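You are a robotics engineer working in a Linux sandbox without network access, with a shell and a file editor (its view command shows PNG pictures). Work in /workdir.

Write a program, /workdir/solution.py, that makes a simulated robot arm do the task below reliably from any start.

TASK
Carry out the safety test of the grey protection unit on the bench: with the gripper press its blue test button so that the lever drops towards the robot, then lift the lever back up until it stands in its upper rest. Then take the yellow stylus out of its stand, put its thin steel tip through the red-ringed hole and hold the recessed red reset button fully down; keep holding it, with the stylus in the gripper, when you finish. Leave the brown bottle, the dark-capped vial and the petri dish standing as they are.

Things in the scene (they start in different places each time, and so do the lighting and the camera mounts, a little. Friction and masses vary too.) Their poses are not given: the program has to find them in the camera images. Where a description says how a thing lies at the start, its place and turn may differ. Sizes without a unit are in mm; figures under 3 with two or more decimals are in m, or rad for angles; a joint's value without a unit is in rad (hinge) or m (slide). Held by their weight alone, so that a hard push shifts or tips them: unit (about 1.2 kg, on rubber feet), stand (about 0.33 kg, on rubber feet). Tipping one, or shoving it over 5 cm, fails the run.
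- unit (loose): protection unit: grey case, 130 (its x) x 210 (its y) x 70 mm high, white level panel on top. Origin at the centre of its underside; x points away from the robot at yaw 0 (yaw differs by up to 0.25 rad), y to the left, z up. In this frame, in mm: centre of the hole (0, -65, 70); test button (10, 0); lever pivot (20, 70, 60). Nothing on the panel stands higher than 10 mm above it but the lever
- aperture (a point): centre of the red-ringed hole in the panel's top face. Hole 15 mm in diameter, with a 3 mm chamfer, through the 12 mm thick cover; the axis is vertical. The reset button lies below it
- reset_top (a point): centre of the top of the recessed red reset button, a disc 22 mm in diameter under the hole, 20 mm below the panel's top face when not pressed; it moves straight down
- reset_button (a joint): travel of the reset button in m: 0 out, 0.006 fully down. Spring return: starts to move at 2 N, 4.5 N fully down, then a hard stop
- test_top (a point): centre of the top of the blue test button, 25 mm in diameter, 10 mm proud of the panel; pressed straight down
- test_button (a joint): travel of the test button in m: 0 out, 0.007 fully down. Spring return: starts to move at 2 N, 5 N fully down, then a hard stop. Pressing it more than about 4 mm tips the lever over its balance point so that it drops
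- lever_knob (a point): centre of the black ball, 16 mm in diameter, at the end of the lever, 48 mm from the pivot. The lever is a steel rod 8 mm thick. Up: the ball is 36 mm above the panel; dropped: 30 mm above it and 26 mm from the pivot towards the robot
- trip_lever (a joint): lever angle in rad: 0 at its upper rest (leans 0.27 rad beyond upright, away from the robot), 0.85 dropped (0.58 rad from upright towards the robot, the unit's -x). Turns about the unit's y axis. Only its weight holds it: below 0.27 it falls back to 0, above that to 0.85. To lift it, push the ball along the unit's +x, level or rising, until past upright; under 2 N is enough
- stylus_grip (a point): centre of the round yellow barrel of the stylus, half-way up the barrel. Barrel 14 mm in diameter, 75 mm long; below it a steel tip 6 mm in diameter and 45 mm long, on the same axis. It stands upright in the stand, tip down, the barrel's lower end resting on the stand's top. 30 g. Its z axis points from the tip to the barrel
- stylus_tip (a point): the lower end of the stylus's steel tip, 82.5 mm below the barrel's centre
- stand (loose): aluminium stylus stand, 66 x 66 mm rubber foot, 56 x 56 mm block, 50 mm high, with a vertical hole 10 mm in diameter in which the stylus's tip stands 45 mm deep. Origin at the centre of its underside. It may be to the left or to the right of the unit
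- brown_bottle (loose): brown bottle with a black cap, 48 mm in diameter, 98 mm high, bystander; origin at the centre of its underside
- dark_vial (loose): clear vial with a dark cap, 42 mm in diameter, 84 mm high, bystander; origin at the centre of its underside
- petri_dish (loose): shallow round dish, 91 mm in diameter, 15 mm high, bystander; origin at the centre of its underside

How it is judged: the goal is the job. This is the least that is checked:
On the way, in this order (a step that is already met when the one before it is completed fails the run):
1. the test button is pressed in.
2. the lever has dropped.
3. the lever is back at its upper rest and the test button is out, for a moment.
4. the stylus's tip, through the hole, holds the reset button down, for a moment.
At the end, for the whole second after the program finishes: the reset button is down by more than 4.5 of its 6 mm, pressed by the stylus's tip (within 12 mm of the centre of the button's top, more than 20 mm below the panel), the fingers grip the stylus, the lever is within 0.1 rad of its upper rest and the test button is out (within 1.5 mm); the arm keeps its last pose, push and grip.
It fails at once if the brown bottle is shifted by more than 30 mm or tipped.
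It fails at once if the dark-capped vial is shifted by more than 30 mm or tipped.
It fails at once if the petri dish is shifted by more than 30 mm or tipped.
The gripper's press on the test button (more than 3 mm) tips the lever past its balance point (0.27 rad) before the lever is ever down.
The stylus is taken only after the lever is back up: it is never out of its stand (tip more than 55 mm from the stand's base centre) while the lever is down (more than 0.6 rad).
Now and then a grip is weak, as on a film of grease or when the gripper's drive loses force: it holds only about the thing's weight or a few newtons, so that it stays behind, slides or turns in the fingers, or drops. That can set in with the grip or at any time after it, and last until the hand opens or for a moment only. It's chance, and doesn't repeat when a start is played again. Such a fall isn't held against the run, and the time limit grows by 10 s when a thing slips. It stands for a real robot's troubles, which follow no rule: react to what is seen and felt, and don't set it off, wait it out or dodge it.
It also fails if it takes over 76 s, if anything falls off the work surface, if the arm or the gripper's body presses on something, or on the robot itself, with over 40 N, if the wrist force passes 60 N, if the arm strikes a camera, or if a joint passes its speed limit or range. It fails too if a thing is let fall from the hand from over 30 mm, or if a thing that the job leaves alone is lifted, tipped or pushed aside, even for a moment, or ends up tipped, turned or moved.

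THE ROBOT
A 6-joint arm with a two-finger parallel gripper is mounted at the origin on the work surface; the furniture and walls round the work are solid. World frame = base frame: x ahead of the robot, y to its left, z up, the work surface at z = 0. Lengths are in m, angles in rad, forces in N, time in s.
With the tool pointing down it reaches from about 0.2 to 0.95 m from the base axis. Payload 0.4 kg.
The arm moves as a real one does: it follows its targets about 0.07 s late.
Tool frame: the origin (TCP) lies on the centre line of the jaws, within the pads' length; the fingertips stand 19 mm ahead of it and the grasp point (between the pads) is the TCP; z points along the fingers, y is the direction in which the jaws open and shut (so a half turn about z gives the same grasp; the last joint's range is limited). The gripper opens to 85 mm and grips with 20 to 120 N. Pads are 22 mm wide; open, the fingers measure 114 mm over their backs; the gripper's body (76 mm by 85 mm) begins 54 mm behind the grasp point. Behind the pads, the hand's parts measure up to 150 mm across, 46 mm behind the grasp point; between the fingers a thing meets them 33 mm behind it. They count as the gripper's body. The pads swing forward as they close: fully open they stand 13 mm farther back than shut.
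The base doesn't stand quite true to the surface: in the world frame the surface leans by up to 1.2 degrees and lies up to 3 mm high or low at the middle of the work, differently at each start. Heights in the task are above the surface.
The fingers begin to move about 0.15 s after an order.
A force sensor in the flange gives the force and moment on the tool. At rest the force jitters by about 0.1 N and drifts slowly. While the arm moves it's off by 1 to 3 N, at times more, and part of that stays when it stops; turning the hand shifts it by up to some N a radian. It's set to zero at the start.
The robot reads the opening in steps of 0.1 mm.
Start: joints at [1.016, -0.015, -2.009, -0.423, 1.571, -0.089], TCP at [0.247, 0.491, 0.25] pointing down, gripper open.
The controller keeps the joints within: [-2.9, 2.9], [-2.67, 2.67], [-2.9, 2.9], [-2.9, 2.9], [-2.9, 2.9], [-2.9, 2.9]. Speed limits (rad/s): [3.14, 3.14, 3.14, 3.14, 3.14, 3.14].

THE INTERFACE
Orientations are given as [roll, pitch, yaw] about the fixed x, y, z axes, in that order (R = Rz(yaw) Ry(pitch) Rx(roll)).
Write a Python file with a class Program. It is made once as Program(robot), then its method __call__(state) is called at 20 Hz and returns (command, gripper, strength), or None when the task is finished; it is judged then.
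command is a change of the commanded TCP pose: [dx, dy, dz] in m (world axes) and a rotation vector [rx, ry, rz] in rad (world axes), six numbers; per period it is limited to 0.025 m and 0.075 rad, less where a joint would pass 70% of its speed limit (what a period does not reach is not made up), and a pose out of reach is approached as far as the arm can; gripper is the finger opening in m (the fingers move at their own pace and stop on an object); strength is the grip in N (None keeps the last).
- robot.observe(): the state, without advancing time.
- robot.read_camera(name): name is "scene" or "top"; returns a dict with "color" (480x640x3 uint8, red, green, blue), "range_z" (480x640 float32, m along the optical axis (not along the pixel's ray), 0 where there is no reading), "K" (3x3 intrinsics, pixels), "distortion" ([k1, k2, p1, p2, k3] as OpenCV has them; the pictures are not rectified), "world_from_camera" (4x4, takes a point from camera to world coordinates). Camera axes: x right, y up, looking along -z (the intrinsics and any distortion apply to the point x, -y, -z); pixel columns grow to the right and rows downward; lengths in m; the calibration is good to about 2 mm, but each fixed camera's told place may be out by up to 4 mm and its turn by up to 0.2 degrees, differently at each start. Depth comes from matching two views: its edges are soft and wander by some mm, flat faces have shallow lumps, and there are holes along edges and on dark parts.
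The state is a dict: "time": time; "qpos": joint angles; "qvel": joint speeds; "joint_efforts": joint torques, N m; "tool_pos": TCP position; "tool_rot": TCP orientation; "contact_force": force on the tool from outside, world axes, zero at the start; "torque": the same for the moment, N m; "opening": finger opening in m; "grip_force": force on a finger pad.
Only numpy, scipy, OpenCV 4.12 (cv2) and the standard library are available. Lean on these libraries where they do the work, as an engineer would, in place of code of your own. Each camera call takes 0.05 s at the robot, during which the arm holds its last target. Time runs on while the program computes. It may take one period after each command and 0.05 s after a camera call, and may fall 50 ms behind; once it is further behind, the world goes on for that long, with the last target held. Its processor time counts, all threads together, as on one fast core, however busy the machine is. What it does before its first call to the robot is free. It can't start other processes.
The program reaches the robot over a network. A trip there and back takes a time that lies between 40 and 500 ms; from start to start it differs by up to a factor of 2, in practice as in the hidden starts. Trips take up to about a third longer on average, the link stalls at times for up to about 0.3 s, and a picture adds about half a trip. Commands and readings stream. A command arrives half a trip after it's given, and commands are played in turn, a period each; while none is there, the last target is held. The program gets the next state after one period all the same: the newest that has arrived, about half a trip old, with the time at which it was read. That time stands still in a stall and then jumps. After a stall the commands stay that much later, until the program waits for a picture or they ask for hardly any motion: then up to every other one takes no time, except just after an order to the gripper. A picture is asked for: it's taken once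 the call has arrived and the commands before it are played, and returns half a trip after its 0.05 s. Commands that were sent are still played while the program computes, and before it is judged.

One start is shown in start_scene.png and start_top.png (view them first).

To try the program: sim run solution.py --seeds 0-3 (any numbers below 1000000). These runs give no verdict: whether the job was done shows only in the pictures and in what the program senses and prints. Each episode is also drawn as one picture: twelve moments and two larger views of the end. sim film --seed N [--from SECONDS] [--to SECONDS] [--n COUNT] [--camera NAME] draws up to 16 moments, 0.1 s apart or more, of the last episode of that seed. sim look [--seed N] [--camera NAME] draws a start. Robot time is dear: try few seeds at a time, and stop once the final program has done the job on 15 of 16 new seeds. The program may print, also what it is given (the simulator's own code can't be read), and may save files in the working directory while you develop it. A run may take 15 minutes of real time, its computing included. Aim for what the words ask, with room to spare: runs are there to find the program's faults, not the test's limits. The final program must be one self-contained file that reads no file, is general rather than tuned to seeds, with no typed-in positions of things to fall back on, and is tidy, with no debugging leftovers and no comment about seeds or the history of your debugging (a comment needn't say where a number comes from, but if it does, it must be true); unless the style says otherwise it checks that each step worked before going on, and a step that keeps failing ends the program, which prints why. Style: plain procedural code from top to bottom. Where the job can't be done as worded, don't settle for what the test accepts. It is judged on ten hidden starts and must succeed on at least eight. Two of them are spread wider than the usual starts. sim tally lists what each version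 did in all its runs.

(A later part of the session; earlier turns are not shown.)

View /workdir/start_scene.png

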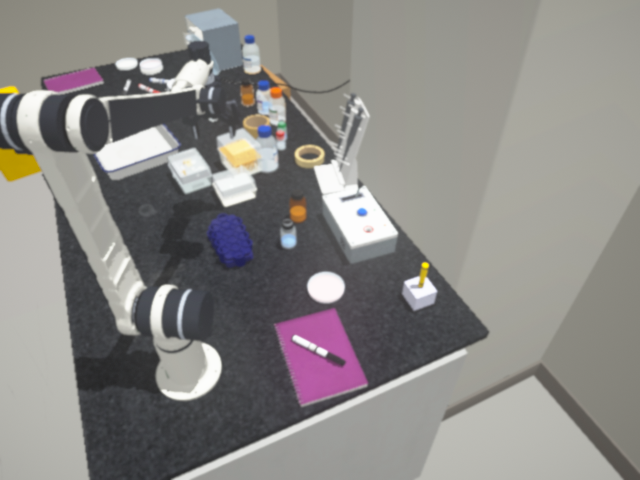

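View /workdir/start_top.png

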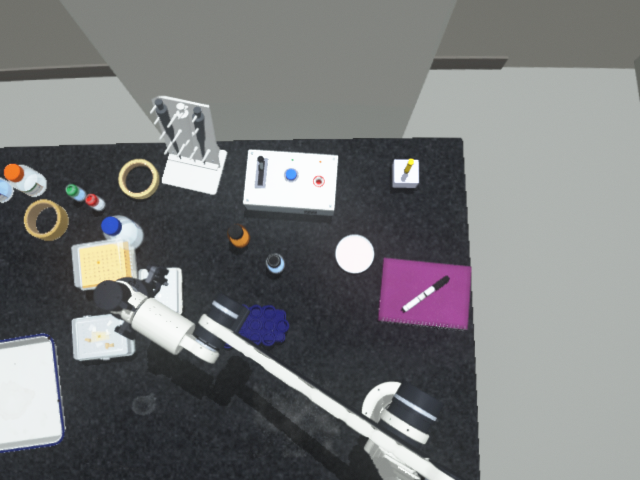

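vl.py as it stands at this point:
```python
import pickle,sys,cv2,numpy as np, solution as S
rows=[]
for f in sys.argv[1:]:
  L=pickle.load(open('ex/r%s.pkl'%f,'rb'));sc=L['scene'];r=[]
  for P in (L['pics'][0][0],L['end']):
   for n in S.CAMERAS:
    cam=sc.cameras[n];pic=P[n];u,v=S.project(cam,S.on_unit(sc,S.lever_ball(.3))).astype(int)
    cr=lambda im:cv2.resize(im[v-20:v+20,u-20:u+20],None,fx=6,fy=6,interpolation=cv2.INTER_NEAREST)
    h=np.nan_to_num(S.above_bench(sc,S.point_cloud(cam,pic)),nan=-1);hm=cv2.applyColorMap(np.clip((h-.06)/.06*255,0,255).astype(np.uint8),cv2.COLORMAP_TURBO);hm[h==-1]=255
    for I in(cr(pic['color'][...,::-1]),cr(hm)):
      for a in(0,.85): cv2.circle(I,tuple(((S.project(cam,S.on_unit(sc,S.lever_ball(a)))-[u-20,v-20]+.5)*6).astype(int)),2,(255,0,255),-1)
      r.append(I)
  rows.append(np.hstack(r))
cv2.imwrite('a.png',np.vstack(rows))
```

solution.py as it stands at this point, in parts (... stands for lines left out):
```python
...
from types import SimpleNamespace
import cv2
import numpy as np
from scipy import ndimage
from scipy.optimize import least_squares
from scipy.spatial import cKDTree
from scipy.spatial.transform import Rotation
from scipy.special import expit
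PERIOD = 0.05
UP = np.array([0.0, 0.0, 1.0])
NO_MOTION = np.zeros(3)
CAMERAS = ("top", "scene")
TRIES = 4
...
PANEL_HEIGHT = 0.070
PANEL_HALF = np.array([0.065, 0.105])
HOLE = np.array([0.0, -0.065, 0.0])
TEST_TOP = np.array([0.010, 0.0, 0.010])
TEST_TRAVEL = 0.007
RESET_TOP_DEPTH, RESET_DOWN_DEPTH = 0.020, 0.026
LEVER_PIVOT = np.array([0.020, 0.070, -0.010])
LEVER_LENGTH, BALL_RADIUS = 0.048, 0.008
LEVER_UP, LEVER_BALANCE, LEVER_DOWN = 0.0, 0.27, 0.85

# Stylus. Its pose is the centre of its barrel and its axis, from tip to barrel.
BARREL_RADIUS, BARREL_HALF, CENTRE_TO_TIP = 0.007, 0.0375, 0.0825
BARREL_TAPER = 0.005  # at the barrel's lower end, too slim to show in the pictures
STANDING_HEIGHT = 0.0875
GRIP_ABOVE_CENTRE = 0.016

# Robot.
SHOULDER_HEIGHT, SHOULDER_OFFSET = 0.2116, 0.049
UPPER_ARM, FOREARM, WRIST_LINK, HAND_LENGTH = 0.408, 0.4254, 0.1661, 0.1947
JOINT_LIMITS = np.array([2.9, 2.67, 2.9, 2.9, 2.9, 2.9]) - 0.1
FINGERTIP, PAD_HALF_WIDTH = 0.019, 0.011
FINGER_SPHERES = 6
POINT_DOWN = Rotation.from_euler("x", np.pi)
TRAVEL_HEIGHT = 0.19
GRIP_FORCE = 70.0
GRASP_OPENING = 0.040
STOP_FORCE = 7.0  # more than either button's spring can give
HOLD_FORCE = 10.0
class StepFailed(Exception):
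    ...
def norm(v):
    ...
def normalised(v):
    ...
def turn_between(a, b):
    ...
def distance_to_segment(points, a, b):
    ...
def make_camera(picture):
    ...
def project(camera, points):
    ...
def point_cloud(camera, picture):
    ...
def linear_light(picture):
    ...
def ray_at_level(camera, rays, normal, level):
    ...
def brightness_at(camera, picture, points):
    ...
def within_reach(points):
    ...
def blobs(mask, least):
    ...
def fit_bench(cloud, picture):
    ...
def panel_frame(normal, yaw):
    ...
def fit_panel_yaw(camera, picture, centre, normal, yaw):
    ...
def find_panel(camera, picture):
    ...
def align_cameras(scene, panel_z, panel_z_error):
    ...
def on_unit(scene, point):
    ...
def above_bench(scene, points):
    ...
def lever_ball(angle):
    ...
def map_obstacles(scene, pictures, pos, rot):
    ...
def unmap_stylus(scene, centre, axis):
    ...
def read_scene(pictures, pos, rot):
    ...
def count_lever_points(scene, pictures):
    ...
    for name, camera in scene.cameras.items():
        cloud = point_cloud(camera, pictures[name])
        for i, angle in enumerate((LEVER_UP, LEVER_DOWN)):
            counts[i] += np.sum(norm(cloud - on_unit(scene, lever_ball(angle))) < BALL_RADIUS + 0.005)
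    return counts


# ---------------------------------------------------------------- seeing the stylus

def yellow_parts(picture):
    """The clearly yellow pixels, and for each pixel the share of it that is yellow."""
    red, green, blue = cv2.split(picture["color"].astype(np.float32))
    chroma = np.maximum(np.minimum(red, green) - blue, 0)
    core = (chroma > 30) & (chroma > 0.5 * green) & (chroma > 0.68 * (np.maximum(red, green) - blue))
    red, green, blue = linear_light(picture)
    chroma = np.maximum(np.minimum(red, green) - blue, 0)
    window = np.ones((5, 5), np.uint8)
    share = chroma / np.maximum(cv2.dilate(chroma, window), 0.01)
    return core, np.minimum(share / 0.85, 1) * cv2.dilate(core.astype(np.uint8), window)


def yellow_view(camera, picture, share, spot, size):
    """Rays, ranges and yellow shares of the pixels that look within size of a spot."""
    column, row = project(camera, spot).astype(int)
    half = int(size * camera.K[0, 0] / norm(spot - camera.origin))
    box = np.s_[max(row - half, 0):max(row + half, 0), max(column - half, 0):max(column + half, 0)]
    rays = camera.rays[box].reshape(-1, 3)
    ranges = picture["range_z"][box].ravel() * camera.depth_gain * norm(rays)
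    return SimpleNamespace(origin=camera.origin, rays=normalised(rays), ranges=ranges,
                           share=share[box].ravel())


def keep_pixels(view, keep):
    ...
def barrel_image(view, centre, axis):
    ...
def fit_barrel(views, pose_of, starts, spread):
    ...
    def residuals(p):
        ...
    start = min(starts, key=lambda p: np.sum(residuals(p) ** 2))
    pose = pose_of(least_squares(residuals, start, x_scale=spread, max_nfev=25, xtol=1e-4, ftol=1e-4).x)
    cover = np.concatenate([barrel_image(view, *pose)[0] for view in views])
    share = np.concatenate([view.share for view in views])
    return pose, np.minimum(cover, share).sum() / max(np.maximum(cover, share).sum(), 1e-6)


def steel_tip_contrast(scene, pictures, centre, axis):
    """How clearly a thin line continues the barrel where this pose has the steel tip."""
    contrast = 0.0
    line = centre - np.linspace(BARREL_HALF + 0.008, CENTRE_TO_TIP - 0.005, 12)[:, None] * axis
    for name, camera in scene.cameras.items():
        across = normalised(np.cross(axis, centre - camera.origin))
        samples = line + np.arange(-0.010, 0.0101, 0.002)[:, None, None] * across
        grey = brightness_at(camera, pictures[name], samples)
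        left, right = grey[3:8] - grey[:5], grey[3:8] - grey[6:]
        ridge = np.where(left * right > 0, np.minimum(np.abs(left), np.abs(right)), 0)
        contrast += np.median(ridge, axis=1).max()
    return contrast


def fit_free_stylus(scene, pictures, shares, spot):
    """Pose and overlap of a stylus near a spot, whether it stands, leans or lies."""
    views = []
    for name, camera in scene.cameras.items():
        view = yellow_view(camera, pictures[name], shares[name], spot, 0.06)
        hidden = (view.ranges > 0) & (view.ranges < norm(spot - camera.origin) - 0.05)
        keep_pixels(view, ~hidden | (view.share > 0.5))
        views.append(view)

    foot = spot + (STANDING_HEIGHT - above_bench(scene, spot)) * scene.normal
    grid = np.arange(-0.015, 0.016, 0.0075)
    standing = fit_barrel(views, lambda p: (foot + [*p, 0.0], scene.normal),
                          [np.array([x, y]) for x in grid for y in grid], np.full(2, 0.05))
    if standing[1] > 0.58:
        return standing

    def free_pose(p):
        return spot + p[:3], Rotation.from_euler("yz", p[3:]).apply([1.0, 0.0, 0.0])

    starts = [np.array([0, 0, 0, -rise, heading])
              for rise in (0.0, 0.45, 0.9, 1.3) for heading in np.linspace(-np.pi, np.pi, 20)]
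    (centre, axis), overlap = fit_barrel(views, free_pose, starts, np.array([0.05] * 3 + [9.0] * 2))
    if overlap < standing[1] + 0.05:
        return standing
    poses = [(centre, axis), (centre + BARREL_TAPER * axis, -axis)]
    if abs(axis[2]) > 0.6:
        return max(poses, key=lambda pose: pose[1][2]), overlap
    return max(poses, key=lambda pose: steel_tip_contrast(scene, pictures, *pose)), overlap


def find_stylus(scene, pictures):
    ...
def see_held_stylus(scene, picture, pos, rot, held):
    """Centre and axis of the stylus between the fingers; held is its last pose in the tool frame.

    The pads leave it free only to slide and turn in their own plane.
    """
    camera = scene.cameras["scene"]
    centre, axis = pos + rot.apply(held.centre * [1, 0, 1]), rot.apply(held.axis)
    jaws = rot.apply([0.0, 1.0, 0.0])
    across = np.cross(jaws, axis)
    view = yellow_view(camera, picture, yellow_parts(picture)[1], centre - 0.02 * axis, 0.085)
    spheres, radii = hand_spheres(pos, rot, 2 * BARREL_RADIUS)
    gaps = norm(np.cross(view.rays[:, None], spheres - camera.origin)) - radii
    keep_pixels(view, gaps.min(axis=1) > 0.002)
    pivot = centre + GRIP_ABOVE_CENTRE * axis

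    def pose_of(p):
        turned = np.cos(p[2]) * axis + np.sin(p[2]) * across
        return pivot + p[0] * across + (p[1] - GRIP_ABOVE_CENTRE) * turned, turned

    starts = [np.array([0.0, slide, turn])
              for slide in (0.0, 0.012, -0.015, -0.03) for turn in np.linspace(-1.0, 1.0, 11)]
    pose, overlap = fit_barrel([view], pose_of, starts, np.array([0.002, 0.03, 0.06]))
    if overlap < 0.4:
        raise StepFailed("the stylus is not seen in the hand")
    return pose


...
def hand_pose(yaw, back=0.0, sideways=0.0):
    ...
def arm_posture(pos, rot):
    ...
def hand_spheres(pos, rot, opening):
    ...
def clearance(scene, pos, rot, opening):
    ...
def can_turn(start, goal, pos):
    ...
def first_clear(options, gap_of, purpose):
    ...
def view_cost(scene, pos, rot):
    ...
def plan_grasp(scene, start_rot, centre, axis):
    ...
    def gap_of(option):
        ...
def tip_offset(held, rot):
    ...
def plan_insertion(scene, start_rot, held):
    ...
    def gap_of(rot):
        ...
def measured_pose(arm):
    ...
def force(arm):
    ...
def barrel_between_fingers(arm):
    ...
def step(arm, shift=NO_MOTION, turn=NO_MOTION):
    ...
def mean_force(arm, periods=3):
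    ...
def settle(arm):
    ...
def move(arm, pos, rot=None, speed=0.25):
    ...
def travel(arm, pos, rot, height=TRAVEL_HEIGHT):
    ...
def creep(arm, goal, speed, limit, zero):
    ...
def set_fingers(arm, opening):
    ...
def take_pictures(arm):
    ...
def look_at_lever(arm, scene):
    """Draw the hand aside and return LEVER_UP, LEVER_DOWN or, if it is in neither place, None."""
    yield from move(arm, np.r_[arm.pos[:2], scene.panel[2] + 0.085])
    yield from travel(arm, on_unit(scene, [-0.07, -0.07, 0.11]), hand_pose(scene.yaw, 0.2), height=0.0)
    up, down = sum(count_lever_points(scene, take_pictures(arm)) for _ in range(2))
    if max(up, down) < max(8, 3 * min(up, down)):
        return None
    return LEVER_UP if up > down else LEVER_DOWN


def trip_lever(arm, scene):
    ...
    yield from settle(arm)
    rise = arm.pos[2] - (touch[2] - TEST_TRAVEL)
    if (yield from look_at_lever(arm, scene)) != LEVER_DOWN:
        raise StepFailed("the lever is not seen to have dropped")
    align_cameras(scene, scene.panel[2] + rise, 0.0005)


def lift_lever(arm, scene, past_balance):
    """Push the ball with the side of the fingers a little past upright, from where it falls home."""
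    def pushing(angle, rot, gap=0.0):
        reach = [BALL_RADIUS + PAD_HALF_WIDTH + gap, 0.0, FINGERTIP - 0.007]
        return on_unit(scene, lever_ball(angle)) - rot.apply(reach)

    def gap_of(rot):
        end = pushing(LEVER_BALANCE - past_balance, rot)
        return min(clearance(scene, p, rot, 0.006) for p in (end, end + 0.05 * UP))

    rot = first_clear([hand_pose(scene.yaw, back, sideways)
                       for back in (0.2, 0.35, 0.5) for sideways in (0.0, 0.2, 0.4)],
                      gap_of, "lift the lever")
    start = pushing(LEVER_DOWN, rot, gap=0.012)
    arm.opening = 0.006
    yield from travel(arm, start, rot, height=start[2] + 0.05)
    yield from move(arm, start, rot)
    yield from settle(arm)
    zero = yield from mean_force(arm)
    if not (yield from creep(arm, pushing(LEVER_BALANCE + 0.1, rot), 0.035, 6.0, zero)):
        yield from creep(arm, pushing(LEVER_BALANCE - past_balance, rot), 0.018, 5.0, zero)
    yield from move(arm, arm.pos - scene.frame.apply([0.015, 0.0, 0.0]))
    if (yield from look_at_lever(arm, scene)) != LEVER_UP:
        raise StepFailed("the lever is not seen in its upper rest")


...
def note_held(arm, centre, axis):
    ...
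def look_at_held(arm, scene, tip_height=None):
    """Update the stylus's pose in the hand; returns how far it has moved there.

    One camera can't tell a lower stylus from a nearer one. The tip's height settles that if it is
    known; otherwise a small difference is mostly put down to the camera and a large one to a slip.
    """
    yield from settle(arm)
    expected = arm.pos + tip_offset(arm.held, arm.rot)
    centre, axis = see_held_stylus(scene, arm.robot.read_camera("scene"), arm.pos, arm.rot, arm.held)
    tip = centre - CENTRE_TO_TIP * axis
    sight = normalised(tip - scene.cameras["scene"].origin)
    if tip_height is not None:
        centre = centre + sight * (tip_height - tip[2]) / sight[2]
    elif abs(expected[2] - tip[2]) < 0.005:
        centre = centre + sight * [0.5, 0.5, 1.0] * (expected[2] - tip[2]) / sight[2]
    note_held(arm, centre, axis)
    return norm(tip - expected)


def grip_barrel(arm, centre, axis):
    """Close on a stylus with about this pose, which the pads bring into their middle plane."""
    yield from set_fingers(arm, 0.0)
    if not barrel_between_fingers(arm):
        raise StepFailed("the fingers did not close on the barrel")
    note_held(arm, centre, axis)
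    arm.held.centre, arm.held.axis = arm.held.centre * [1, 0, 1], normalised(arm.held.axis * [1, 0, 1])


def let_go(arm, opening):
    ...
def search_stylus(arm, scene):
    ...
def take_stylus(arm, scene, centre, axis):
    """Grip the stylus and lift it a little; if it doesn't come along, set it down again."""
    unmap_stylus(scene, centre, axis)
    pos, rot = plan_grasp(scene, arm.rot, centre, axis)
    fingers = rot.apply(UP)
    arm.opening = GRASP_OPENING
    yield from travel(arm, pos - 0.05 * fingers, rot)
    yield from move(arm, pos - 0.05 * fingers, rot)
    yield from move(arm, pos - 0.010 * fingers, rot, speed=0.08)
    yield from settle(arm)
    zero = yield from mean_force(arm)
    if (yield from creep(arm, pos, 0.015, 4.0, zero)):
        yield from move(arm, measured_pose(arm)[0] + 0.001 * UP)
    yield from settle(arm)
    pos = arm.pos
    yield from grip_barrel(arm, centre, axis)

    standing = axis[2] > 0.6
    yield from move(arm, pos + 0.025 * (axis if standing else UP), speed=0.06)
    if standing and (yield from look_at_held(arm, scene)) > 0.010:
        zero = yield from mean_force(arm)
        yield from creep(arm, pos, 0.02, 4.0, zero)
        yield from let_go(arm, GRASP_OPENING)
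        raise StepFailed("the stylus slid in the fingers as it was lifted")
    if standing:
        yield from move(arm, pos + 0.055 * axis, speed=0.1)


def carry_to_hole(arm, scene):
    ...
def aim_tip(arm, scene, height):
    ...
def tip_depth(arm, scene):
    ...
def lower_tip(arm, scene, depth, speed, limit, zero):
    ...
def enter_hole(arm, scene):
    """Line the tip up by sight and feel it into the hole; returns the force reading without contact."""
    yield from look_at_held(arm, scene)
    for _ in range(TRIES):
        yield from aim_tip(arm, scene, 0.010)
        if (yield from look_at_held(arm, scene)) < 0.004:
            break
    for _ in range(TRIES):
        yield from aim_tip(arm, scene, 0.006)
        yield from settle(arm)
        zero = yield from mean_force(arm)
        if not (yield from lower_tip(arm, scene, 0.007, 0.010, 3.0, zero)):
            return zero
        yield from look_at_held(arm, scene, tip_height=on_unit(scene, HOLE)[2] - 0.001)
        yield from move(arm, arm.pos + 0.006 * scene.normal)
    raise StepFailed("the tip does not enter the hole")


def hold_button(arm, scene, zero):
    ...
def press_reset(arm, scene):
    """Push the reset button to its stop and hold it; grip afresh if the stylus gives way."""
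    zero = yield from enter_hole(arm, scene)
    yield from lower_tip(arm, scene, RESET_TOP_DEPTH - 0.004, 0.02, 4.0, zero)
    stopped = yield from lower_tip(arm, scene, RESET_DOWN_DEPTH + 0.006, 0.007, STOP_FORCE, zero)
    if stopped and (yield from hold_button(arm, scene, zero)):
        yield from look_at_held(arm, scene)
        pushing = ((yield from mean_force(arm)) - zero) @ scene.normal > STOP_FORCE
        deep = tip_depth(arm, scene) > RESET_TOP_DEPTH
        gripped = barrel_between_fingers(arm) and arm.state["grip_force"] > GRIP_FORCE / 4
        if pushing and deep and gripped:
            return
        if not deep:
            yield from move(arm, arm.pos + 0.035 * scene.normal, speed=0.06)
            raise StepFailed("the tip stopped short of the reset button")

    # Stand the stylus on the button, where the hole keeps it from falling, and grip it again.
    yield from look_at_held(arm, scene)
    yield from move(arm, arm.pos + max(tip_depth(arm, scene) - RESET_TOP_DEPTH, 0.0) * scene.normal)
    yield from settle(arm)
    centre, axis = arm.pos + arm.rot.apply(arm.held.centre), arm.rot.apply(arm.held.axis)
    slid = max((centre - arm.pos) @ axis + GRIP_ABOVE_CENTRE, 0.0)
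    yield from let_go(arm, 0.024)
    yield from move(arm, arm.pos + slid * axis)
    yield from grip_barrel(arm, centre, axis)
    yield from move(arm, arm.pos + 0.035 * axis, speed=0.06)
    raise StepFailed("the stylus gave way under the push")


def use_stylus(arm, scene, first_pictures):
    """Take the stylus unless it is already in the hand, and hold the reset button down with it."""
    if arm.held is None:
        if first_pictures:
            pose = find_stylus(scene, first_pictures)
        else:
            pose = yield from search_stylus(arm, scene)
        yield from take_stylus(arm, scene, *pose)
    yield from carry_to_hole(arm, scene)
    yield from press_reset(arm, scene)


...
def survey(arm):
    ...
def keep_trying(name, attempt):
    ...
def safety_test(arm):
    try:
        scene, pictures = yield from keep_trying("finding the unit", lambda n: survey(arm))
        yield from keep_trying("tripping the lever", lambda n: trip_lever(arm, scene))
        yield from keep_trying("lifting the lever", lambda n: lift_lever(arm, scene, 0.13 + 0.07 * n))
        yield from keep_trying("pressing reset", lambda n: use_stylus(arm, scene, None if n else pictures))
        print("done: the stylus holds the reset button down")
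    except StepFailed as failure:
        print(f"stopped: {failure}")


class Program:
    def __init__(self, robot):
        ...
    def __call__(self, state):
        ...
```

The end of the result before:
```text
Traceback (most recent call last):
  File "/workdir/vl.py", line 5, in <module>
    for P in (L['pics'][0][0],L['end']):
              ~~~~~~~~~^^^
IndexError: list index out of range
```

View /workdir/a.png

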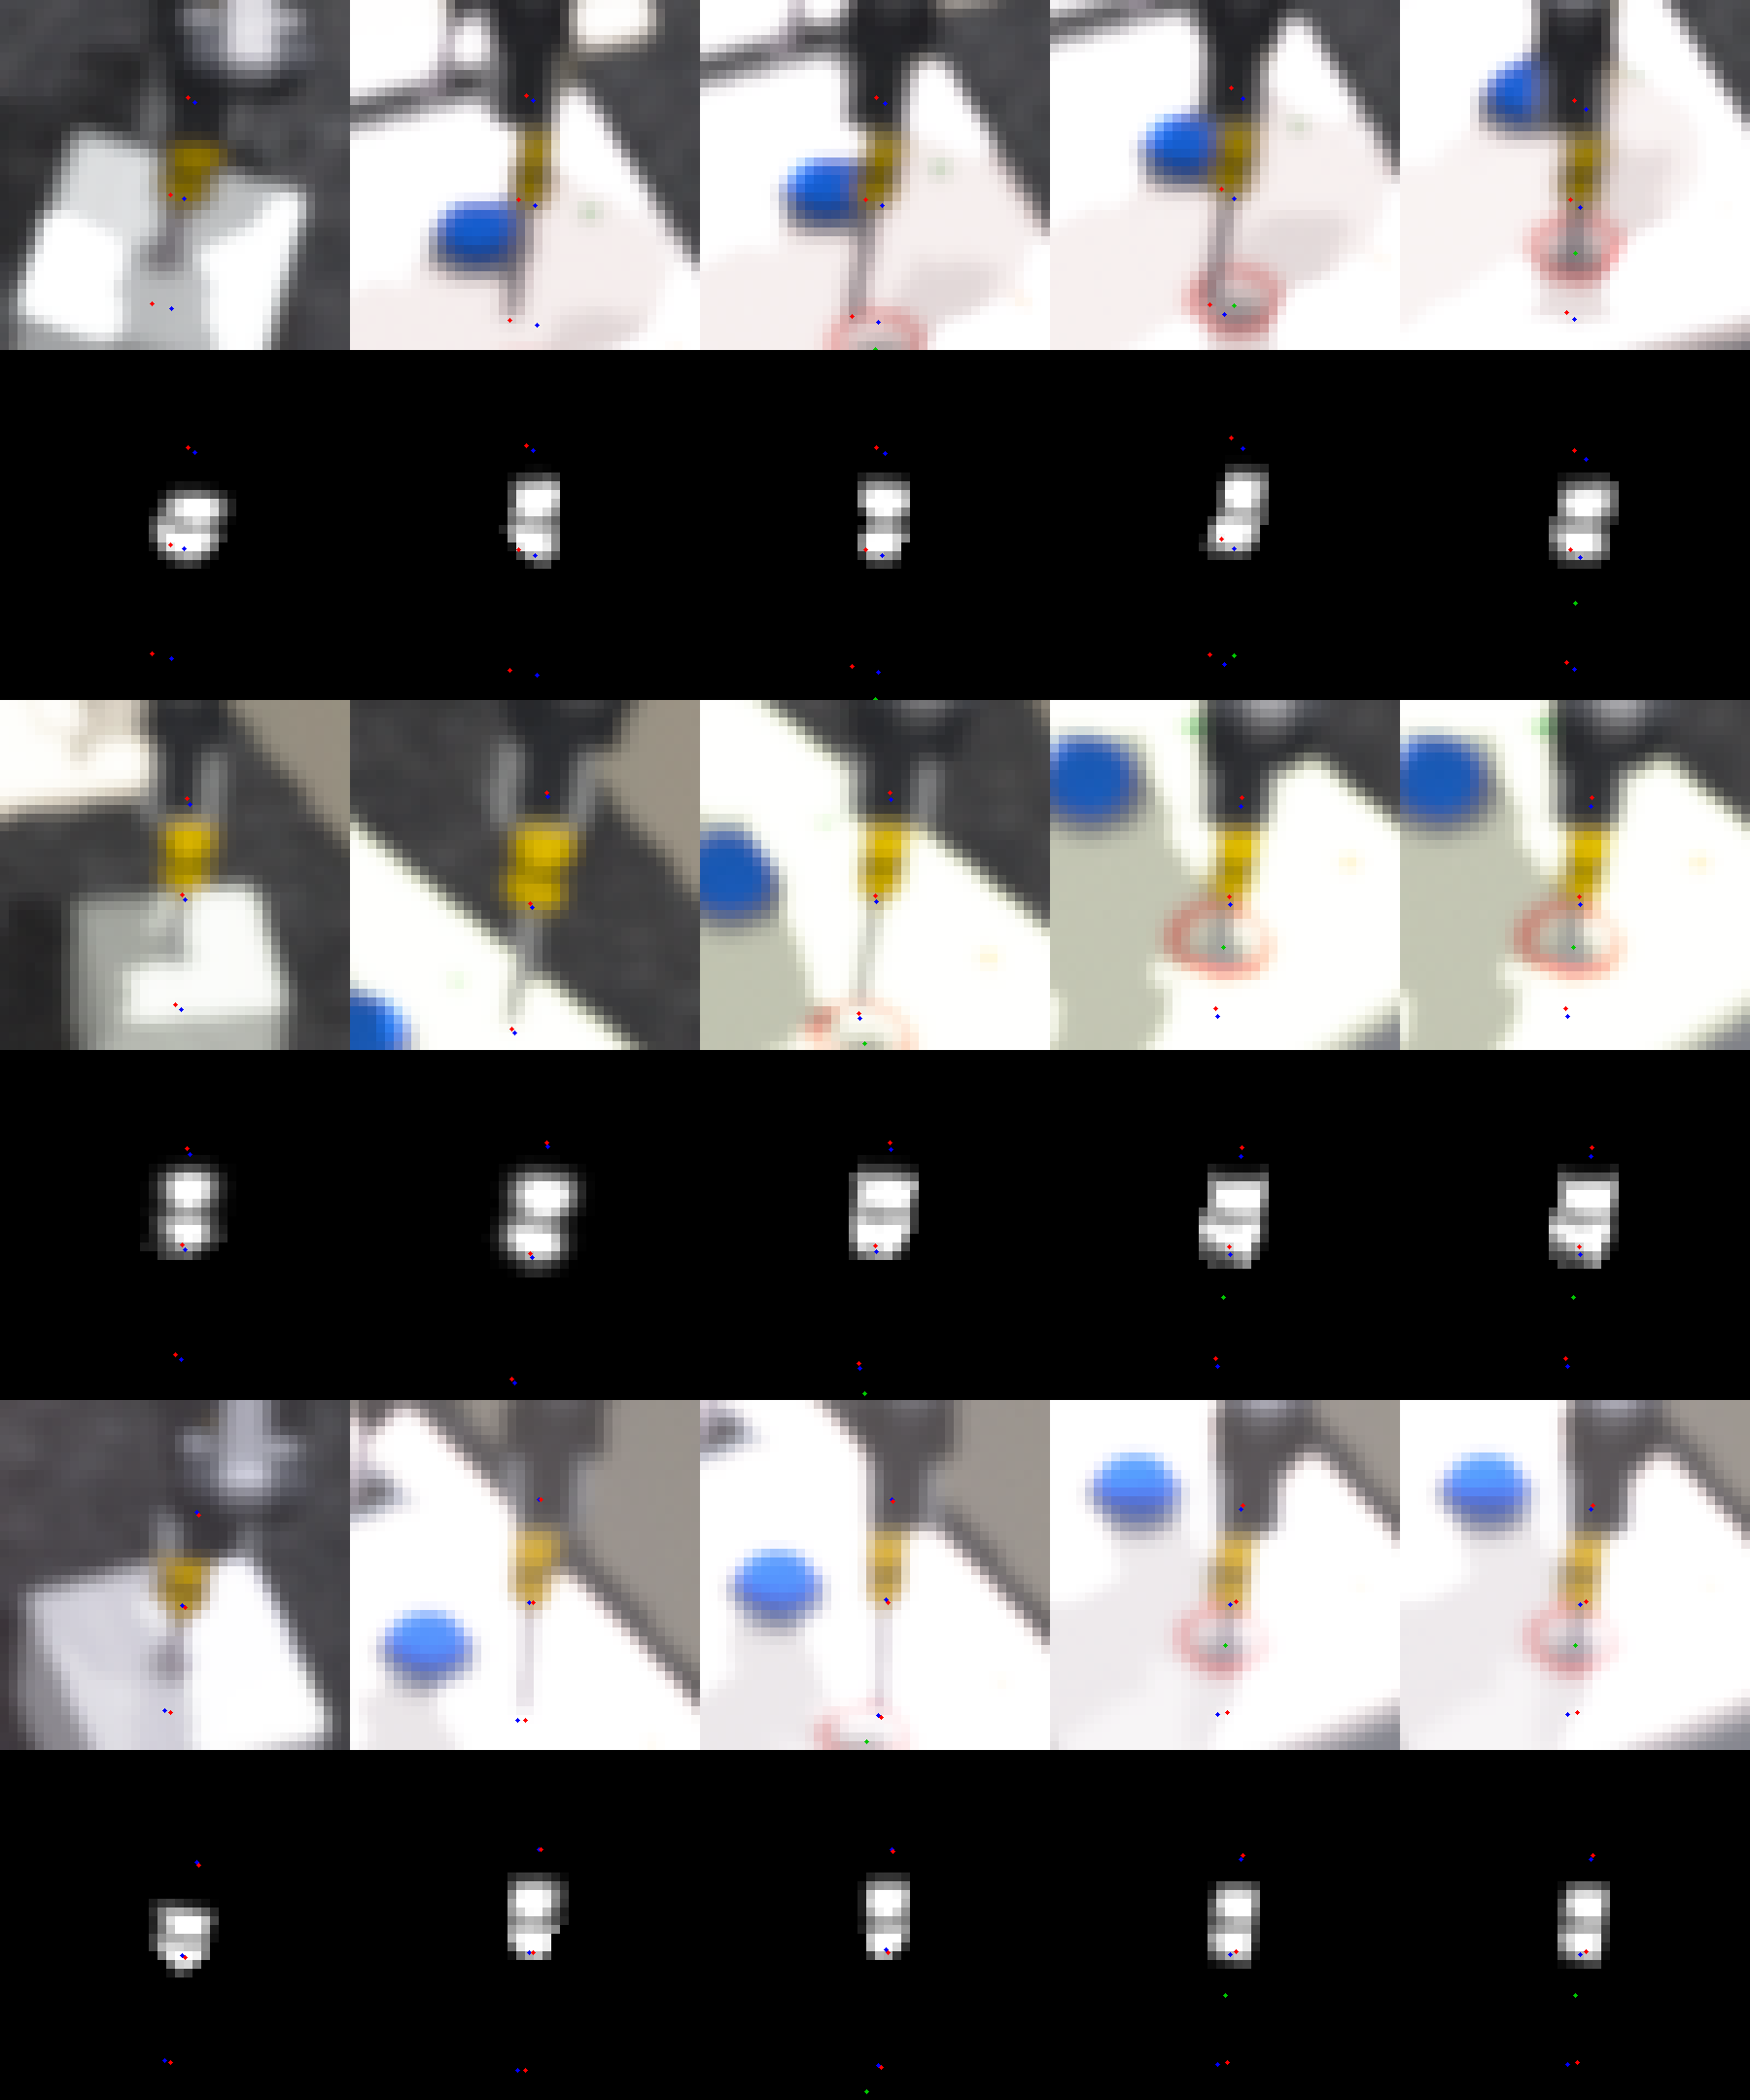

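```bash
cd /workdir; python3 vl.py 1316 1312 1345
```

View /workdir/a.png

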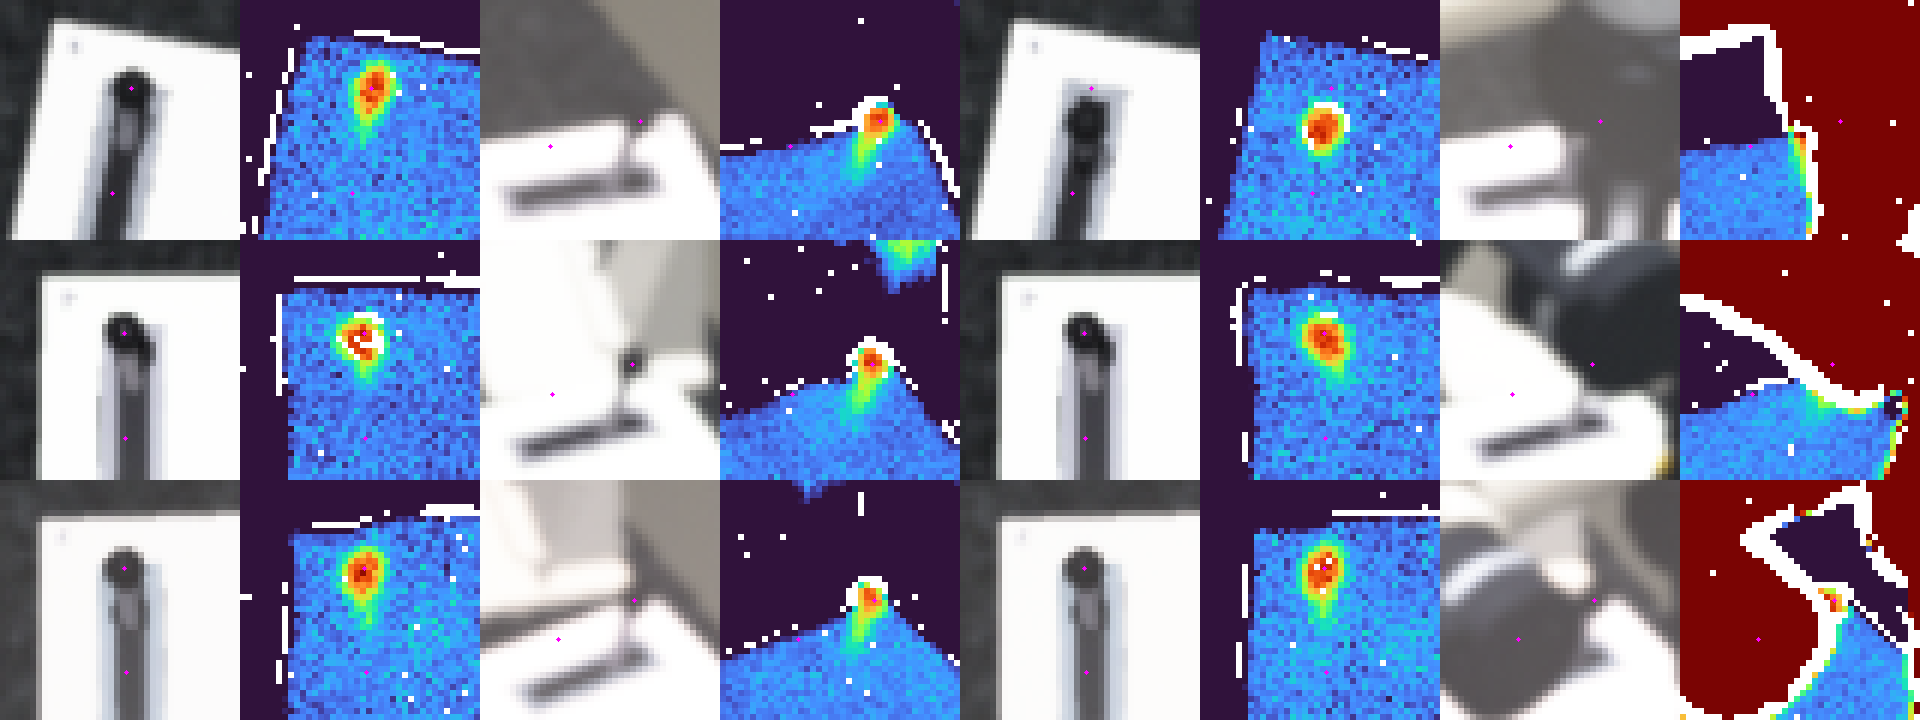

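```bash
cd /workdir; python3 - <<'E'
s=open('solution.py').read()
def R(a,b):
    global s
    assert s.count(a)==1,(a,s.count(a)); s=s.replace(a,b)
def B(a,b,new):
    global s
    i=s.index(a);j=s.index(b,i);s=s[:i]+new+s[j:]
R("BARREL_TAPER = 0.005","BARREL_TAPER = 0.003")
R('''# ---------------------------------------------------------------- seeing the stylus
''','''def ball_fills_upper_rest(scene, pictures):
    """Whether the black ball covers a spot that it leaves when the lever is 0.08 rad short of its rest."""
    spots = on_unit(scene, np.array([lever_ball(LEVER_UP) + [0.004, 0.0, 0.0], [-0.04, 0.09, 0.0]]))
    ball, panel = brightness_at(scene.cameras["top"], pictures["top"], spots)
    return ball < 0.5 * panel


# ---------------------------------------------------------------- seeing the stylus
''')
B("def yellow_parts","def yellow_view",'''def yellow_parts(picture):
    """The clearly yellow pixels, and for each pixel the share of it that is yellow."""
    red, green, blue = cv2.split(picture["color"].astype(np.float32))
    chroma = np.minimum(red, green) - blue
    yellowish = (chroma > 30) & (chroma > 0.3 * green) & (chroma > 0.6 * (np.maximum(red, green) - blue))
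    core = yellowish & (chroma > 0.5 * green) & (chroma > 0.68 * (np.maximum(red, green) - blue))
    window = np.ones((5, 5), np.uint8)
    patch = yellowish & (cv2.dilate(core.astype(np.uint8), window, iterations=3) > 0)
    red, green, blue = linear_light(picture)
    chroma = np.maximum(np.minimum(red, green) - blue, 0)
    share = chroma / np.maximum(cv2.dilate(chroma, window), 0.01)
    return core, np.minimum(share / 0.85, 1) * cv2.dilate(patch.astype(np.uint8), window[:3, :3])


''')
B("def steel_tip_contrast","def fit_free_stylus",'''def steel_line(camera, picture, centre, axis):
    """Contrast of a thin line where this pose has the steel tip: (brighter, darker) than its sides."""
    line = centre - np.linspace(BARREL_HALF + 0.010, CENTRE_TO_TIP - 0.006, 12)[:, None] * axis
    aside = 0.006 * normalised(np.cross(axis, centre - camera.origin))
    left, middle, right = brightness_at(camera, picture, np.array([line - aside, line, line + aside]))
    return (np.maximum(middle - np.maximum(left, right), 0).mean(),
            np.maximum(np.minimum(left, right) - middle, 0).mean())


def steel_evidence(scene, pictures, centre, axis):
    """How clearly the cameras show the steel tip at or just beside its place in this pose."""
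    aside = normalised(np.cross(axis, UP))
    return sum(max(max(steel_line(camera, pictures[name], centre + d * aside, axis))
                   for d in np.linspace(-0.003, 0.003, 5)) for name, camera in scene.cameras.items())


''')
R("steel_tip_contrast(scene, pictures, *pose)","steel_evidence(scene, pictures, *pose)")
B("    pose, overlap = fit_barrel([view]","# ------",'''    (centre, axis), overlap = fit_barrel([view], pose_of, starts, np.array([0.003, 0.03, 0.06]))
    if overlap < 0.4:
        raise StepFailed("the stylus is not seen in the hand")

    # Against the white panel the steel tip shows the direction better than the short barrel does.
    axes = Rotation.from_rotvec(np.linspace(-0.2, 0.2, 41)[:, None] * jaws).apply(axis)
    centres = centre + 0.028 * (axes - axis)
    darkness = np.array([steel_line(camera, picture, c, a)[1] for c, a in zip(centres, axes)])
    best = darkness.argmax()
    if darkness[best] > 6 and 0 < best < len(axes) - 1:
        return centres[best], axes[best]
    return centre, axis


''')
R('''    up, down = sum(count_lever_points(scene, take_pictures(arm)) for _ in range(2))
    if max(up, down) < max(8, 3 * min(up, down)):
        return None
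    return LEVER_UP if up > down else LEVER_DOWN
''','''    looks = [take_pictures(arm) for _ in range(2)]
    up, down = sum(count_lever_points(scene, pictures) for pictures in looks)
    if down > max(10, 3 * up):
        return LEVER_DOWN
    if up > max(10, 3 * down) and ball_fills_upper_rest(scene, looks[-1]):
        return LEVER_UP
    return None
''')
R('''def lift_lever(arm, scene, past_balance):
    """Push the ball with the side of the fingers a little past upright, from where it falls home."""''','''def lift_lever(arm, scene, end_angle):
    """Push the ball with the side of the fingers past upright to end_angle, or until its rest is felt."""''')
R("end = pushing(LEVER_BALANCE - past_balance, rot)","end = pushing(end_angle, rot)")
R('''    if not (yield from creep(arm, pushing(LEVER_BALANCE + 0.1, rot), 0.035, 6.0, zero)):
        yield from creep(arm, pushing(LEVER_BALANCE - past_balance, rot), 0.018, 5.0, zero)
''','''    if not (yield from creep(arm, pushing(LEVER_BALANCE, rot), 0.035, 5.0, zero)):
        zero = yield from mean_force(arm)
        yield from creep(arm, pushing(end_angle, rot), 0.008, 2.5, zero)
''')
R("lift_lever(arm, scene, 0.13 + 0.07 * n)","lift_lever(arm, scene, 0.05 - 0.07 * n)")
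B("    sight = normalised(tip - scene","def grip_barrel",'''    moved = norm(tip - expected)
    sight = normalised(tip - scene.cameras["scene"].origin)
    if tip_height is not None:
        tip = tip + sight * (tip_height - tip[2]) / sight[2]
    elif abs(expected[2] - tip[2]) < SLIP_SEEN:
        tip = tip + sight * [0.5, 0.5, 1.0] * (expected[2] - tip[2]) / sight[2]
    if norm(axis - arm.rot.apply(arm.held.axis)) < 0.1:
        axis = arm.rot.apply(arm.held.axis)
    note_held(arm, tip + CENTRE_TO_TIP * axis, axis)
    return moved


''')
R("GRIP_ABOVE_CENTRE = 0.016\n","GRIP_ABOVE_CENTRE = 0.016\nSLIP_SEEN = 0.007  # the least shift in the hand that can't be a camera's error\n")
R("look_at_held(arm, scene)) > 0.010:","look_at_held(arm, scene)) > 2 * SLIP_SEEN:")
R("look_at_held(arm, scene)) < 0.004:","look_at_held(arm, scene)) < SLIP_SEEN:")
R("RESET_DOWN_DEPTH + 0.006, 0.007","RESET_DOWN_DEPTH + 0.008, 0.009")
B("\n    # Stand the stylus on the button","def use_stylus",'''
    # Stand the stylus on the button, where the hole keeps it from falling, to take it up afresh.
    yield from look_at_held(arm, scene)
    yield from move(arm, arm.pos + max(tip_depth(arm, scene) - RESET_TOP_DEPTH, 0.0) * scene.normal)
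    yield from let_go(arm, GRASP_OPENING)
    raise StepFailed("the stylus gave way under the push")


''')
R("hold it; grip afresh if the stylus gives way","hold it there")
open('solution.py','w').write(s)
E
cat > oh.py <<'E'
import pickle,sys,glob,cv2,numpy as np, solution as S,time
np.set_printoptions(precision=1,suppress=True,linewidth=200)
for f in sorted(glob.glob('ex/r*.pkl')):
  L=pickle.load(open(f,'rb'));sc=L['scene']
  if not L['held']: continue
  b=lambda P:S.brightness_at(sc.cameras['top'],P['top'],S.on_unit(sc,np.array([S.lever_ball(0)+[.004,0,0],[-.04,.09,0]])))
  print(f,'lever',b(L['pics'][0][0]),b(L['end']))
  h0=L['held'][0][3];t0=h0.centre-.0825*h0.axis;o=[]
  for pic,pos,rot,held,_ in L['held'][:(4 if '1312' in f else 8)]:
    c,a=S.see_held_stylus(sc,pic,pos,rot,h0);o.append('%s %.0f'%((rot.inv().apply(c-.0825*a-pos)-t0)[[0,2]]*1000,S.steel_line(sc.cameras['scene'],pic,c,a)[1]))
  print('    ',' | '.join(o))
E
python3 oh.py; OMP_NUM_THREADS=1 python3 off.py | grep fit
```

```text
ex/r1209.pkl lever [ 38.9 253. ] [ 39.7 253. ]
     [-1.3 -1.8] 0 | [-0.5 -0.3] 36 | [-0.7 -0.7] 24 | [ 0.4 -0.4] 8
ex/r1214.pkl lever [ 42.9 252. ] [159.7 252. ]
     [-0.7 -3.6] 21 | [-1.2 -0.7] 21 | [-0.5 -2.7] 26 | [ 0.9 -1.7] 23
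ex/r1312.pkl lever [ 46.6 254. ] [ 47.1 254. ]
     [-0.4  1.9] 9 | [3.1 2.6] 23 | [-0.2  1.7] 11 | [-3.8  3.2] 3
ex/r1314.pkl lever [ 47.6 253. ] [ 51.8 254. ]
     [ 0.5 -0.6] 47 | [-0.5 -1.5] 16 | [-0.4 -1.2] 46 | [0.5 0.4] 52 | [1.4 0.1] 28
ex/r1316.pkl lever [ 44.9 252. ] [242.5 253. ]
     [1.3 1.3] 22 | [0.2 0.5] 19 | [0.6 2.3] 51 | [0.1 3.6] 49 | [0.1 3.7] 43 | [-0.7  2.6] 47 | [1.5 3.5] 15
ex/r1317.pkl lever [ 40.4 252. ] [ 39.4 252.2]
     [ 1.8 -0.8] 0 | [-0.8 -0.8] 17 | [-0.5  0.1] 40 | [-2.1 -0.1] 9
ex/r1345.pkl lever [ 74.1 251. ] [ 71.4 252. ]
     [-3.3 -3.1] 38 | [ 0.1 -2. ] 29 | [-1.5 -2.9] 27 | [-5.  -1.6] 18
ex/r1353.pkl lever [ 45.6 253. ] [ 47.8 254. ]
     [1.  0.5] 11 | [0.1 0.2] 8 | [-2.  -0.1] 49 | [-2.2 -0.8] 43 | [-2.1 -0.1] 47 | [-2.3  0.3] 46 | [-2.2  0.7] 11
      fit [552.1 268.7  83.7] [0.02, -0.0, 1.0] 0.77
      fit [574.8  15.1  85.3] [0.02, -0.01, 1.0] 0.78
      fit [448.8   9.8  85.8] [-0.0, 0.01, 1.0] 0.73
      fit [424.5 310.6  93. ] [0.0, -0.01, 1.0] 0.73
      fit [571.7 -47.9  87.9] [-0.02, -0.0, 1.0] 0.73
      fit [532.6 333.   91.3] [-0.0, -0.02, 1.0] 0.71
      fit [ 455.8 -123.4   80. ] [0.0, -0.02, 1.0] 0.69
      fit [394.1 393.7  90.4] [0.01, 0.0, 1.0] 0.68
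      fit [ 424.5 -117.5   90.2] [0.01, -0.0, 1.0] 0.72
      fit [505.3 -14.5  89.1] [0.01, 0.01, 1.0] 0.73
      fit [517.2 288.8  87.8] [0.01, 0.0, 1.0] 0.76
      fit [399.9 361.5  90.7] [-0.01, -0.02, 1.0] 0.69
```

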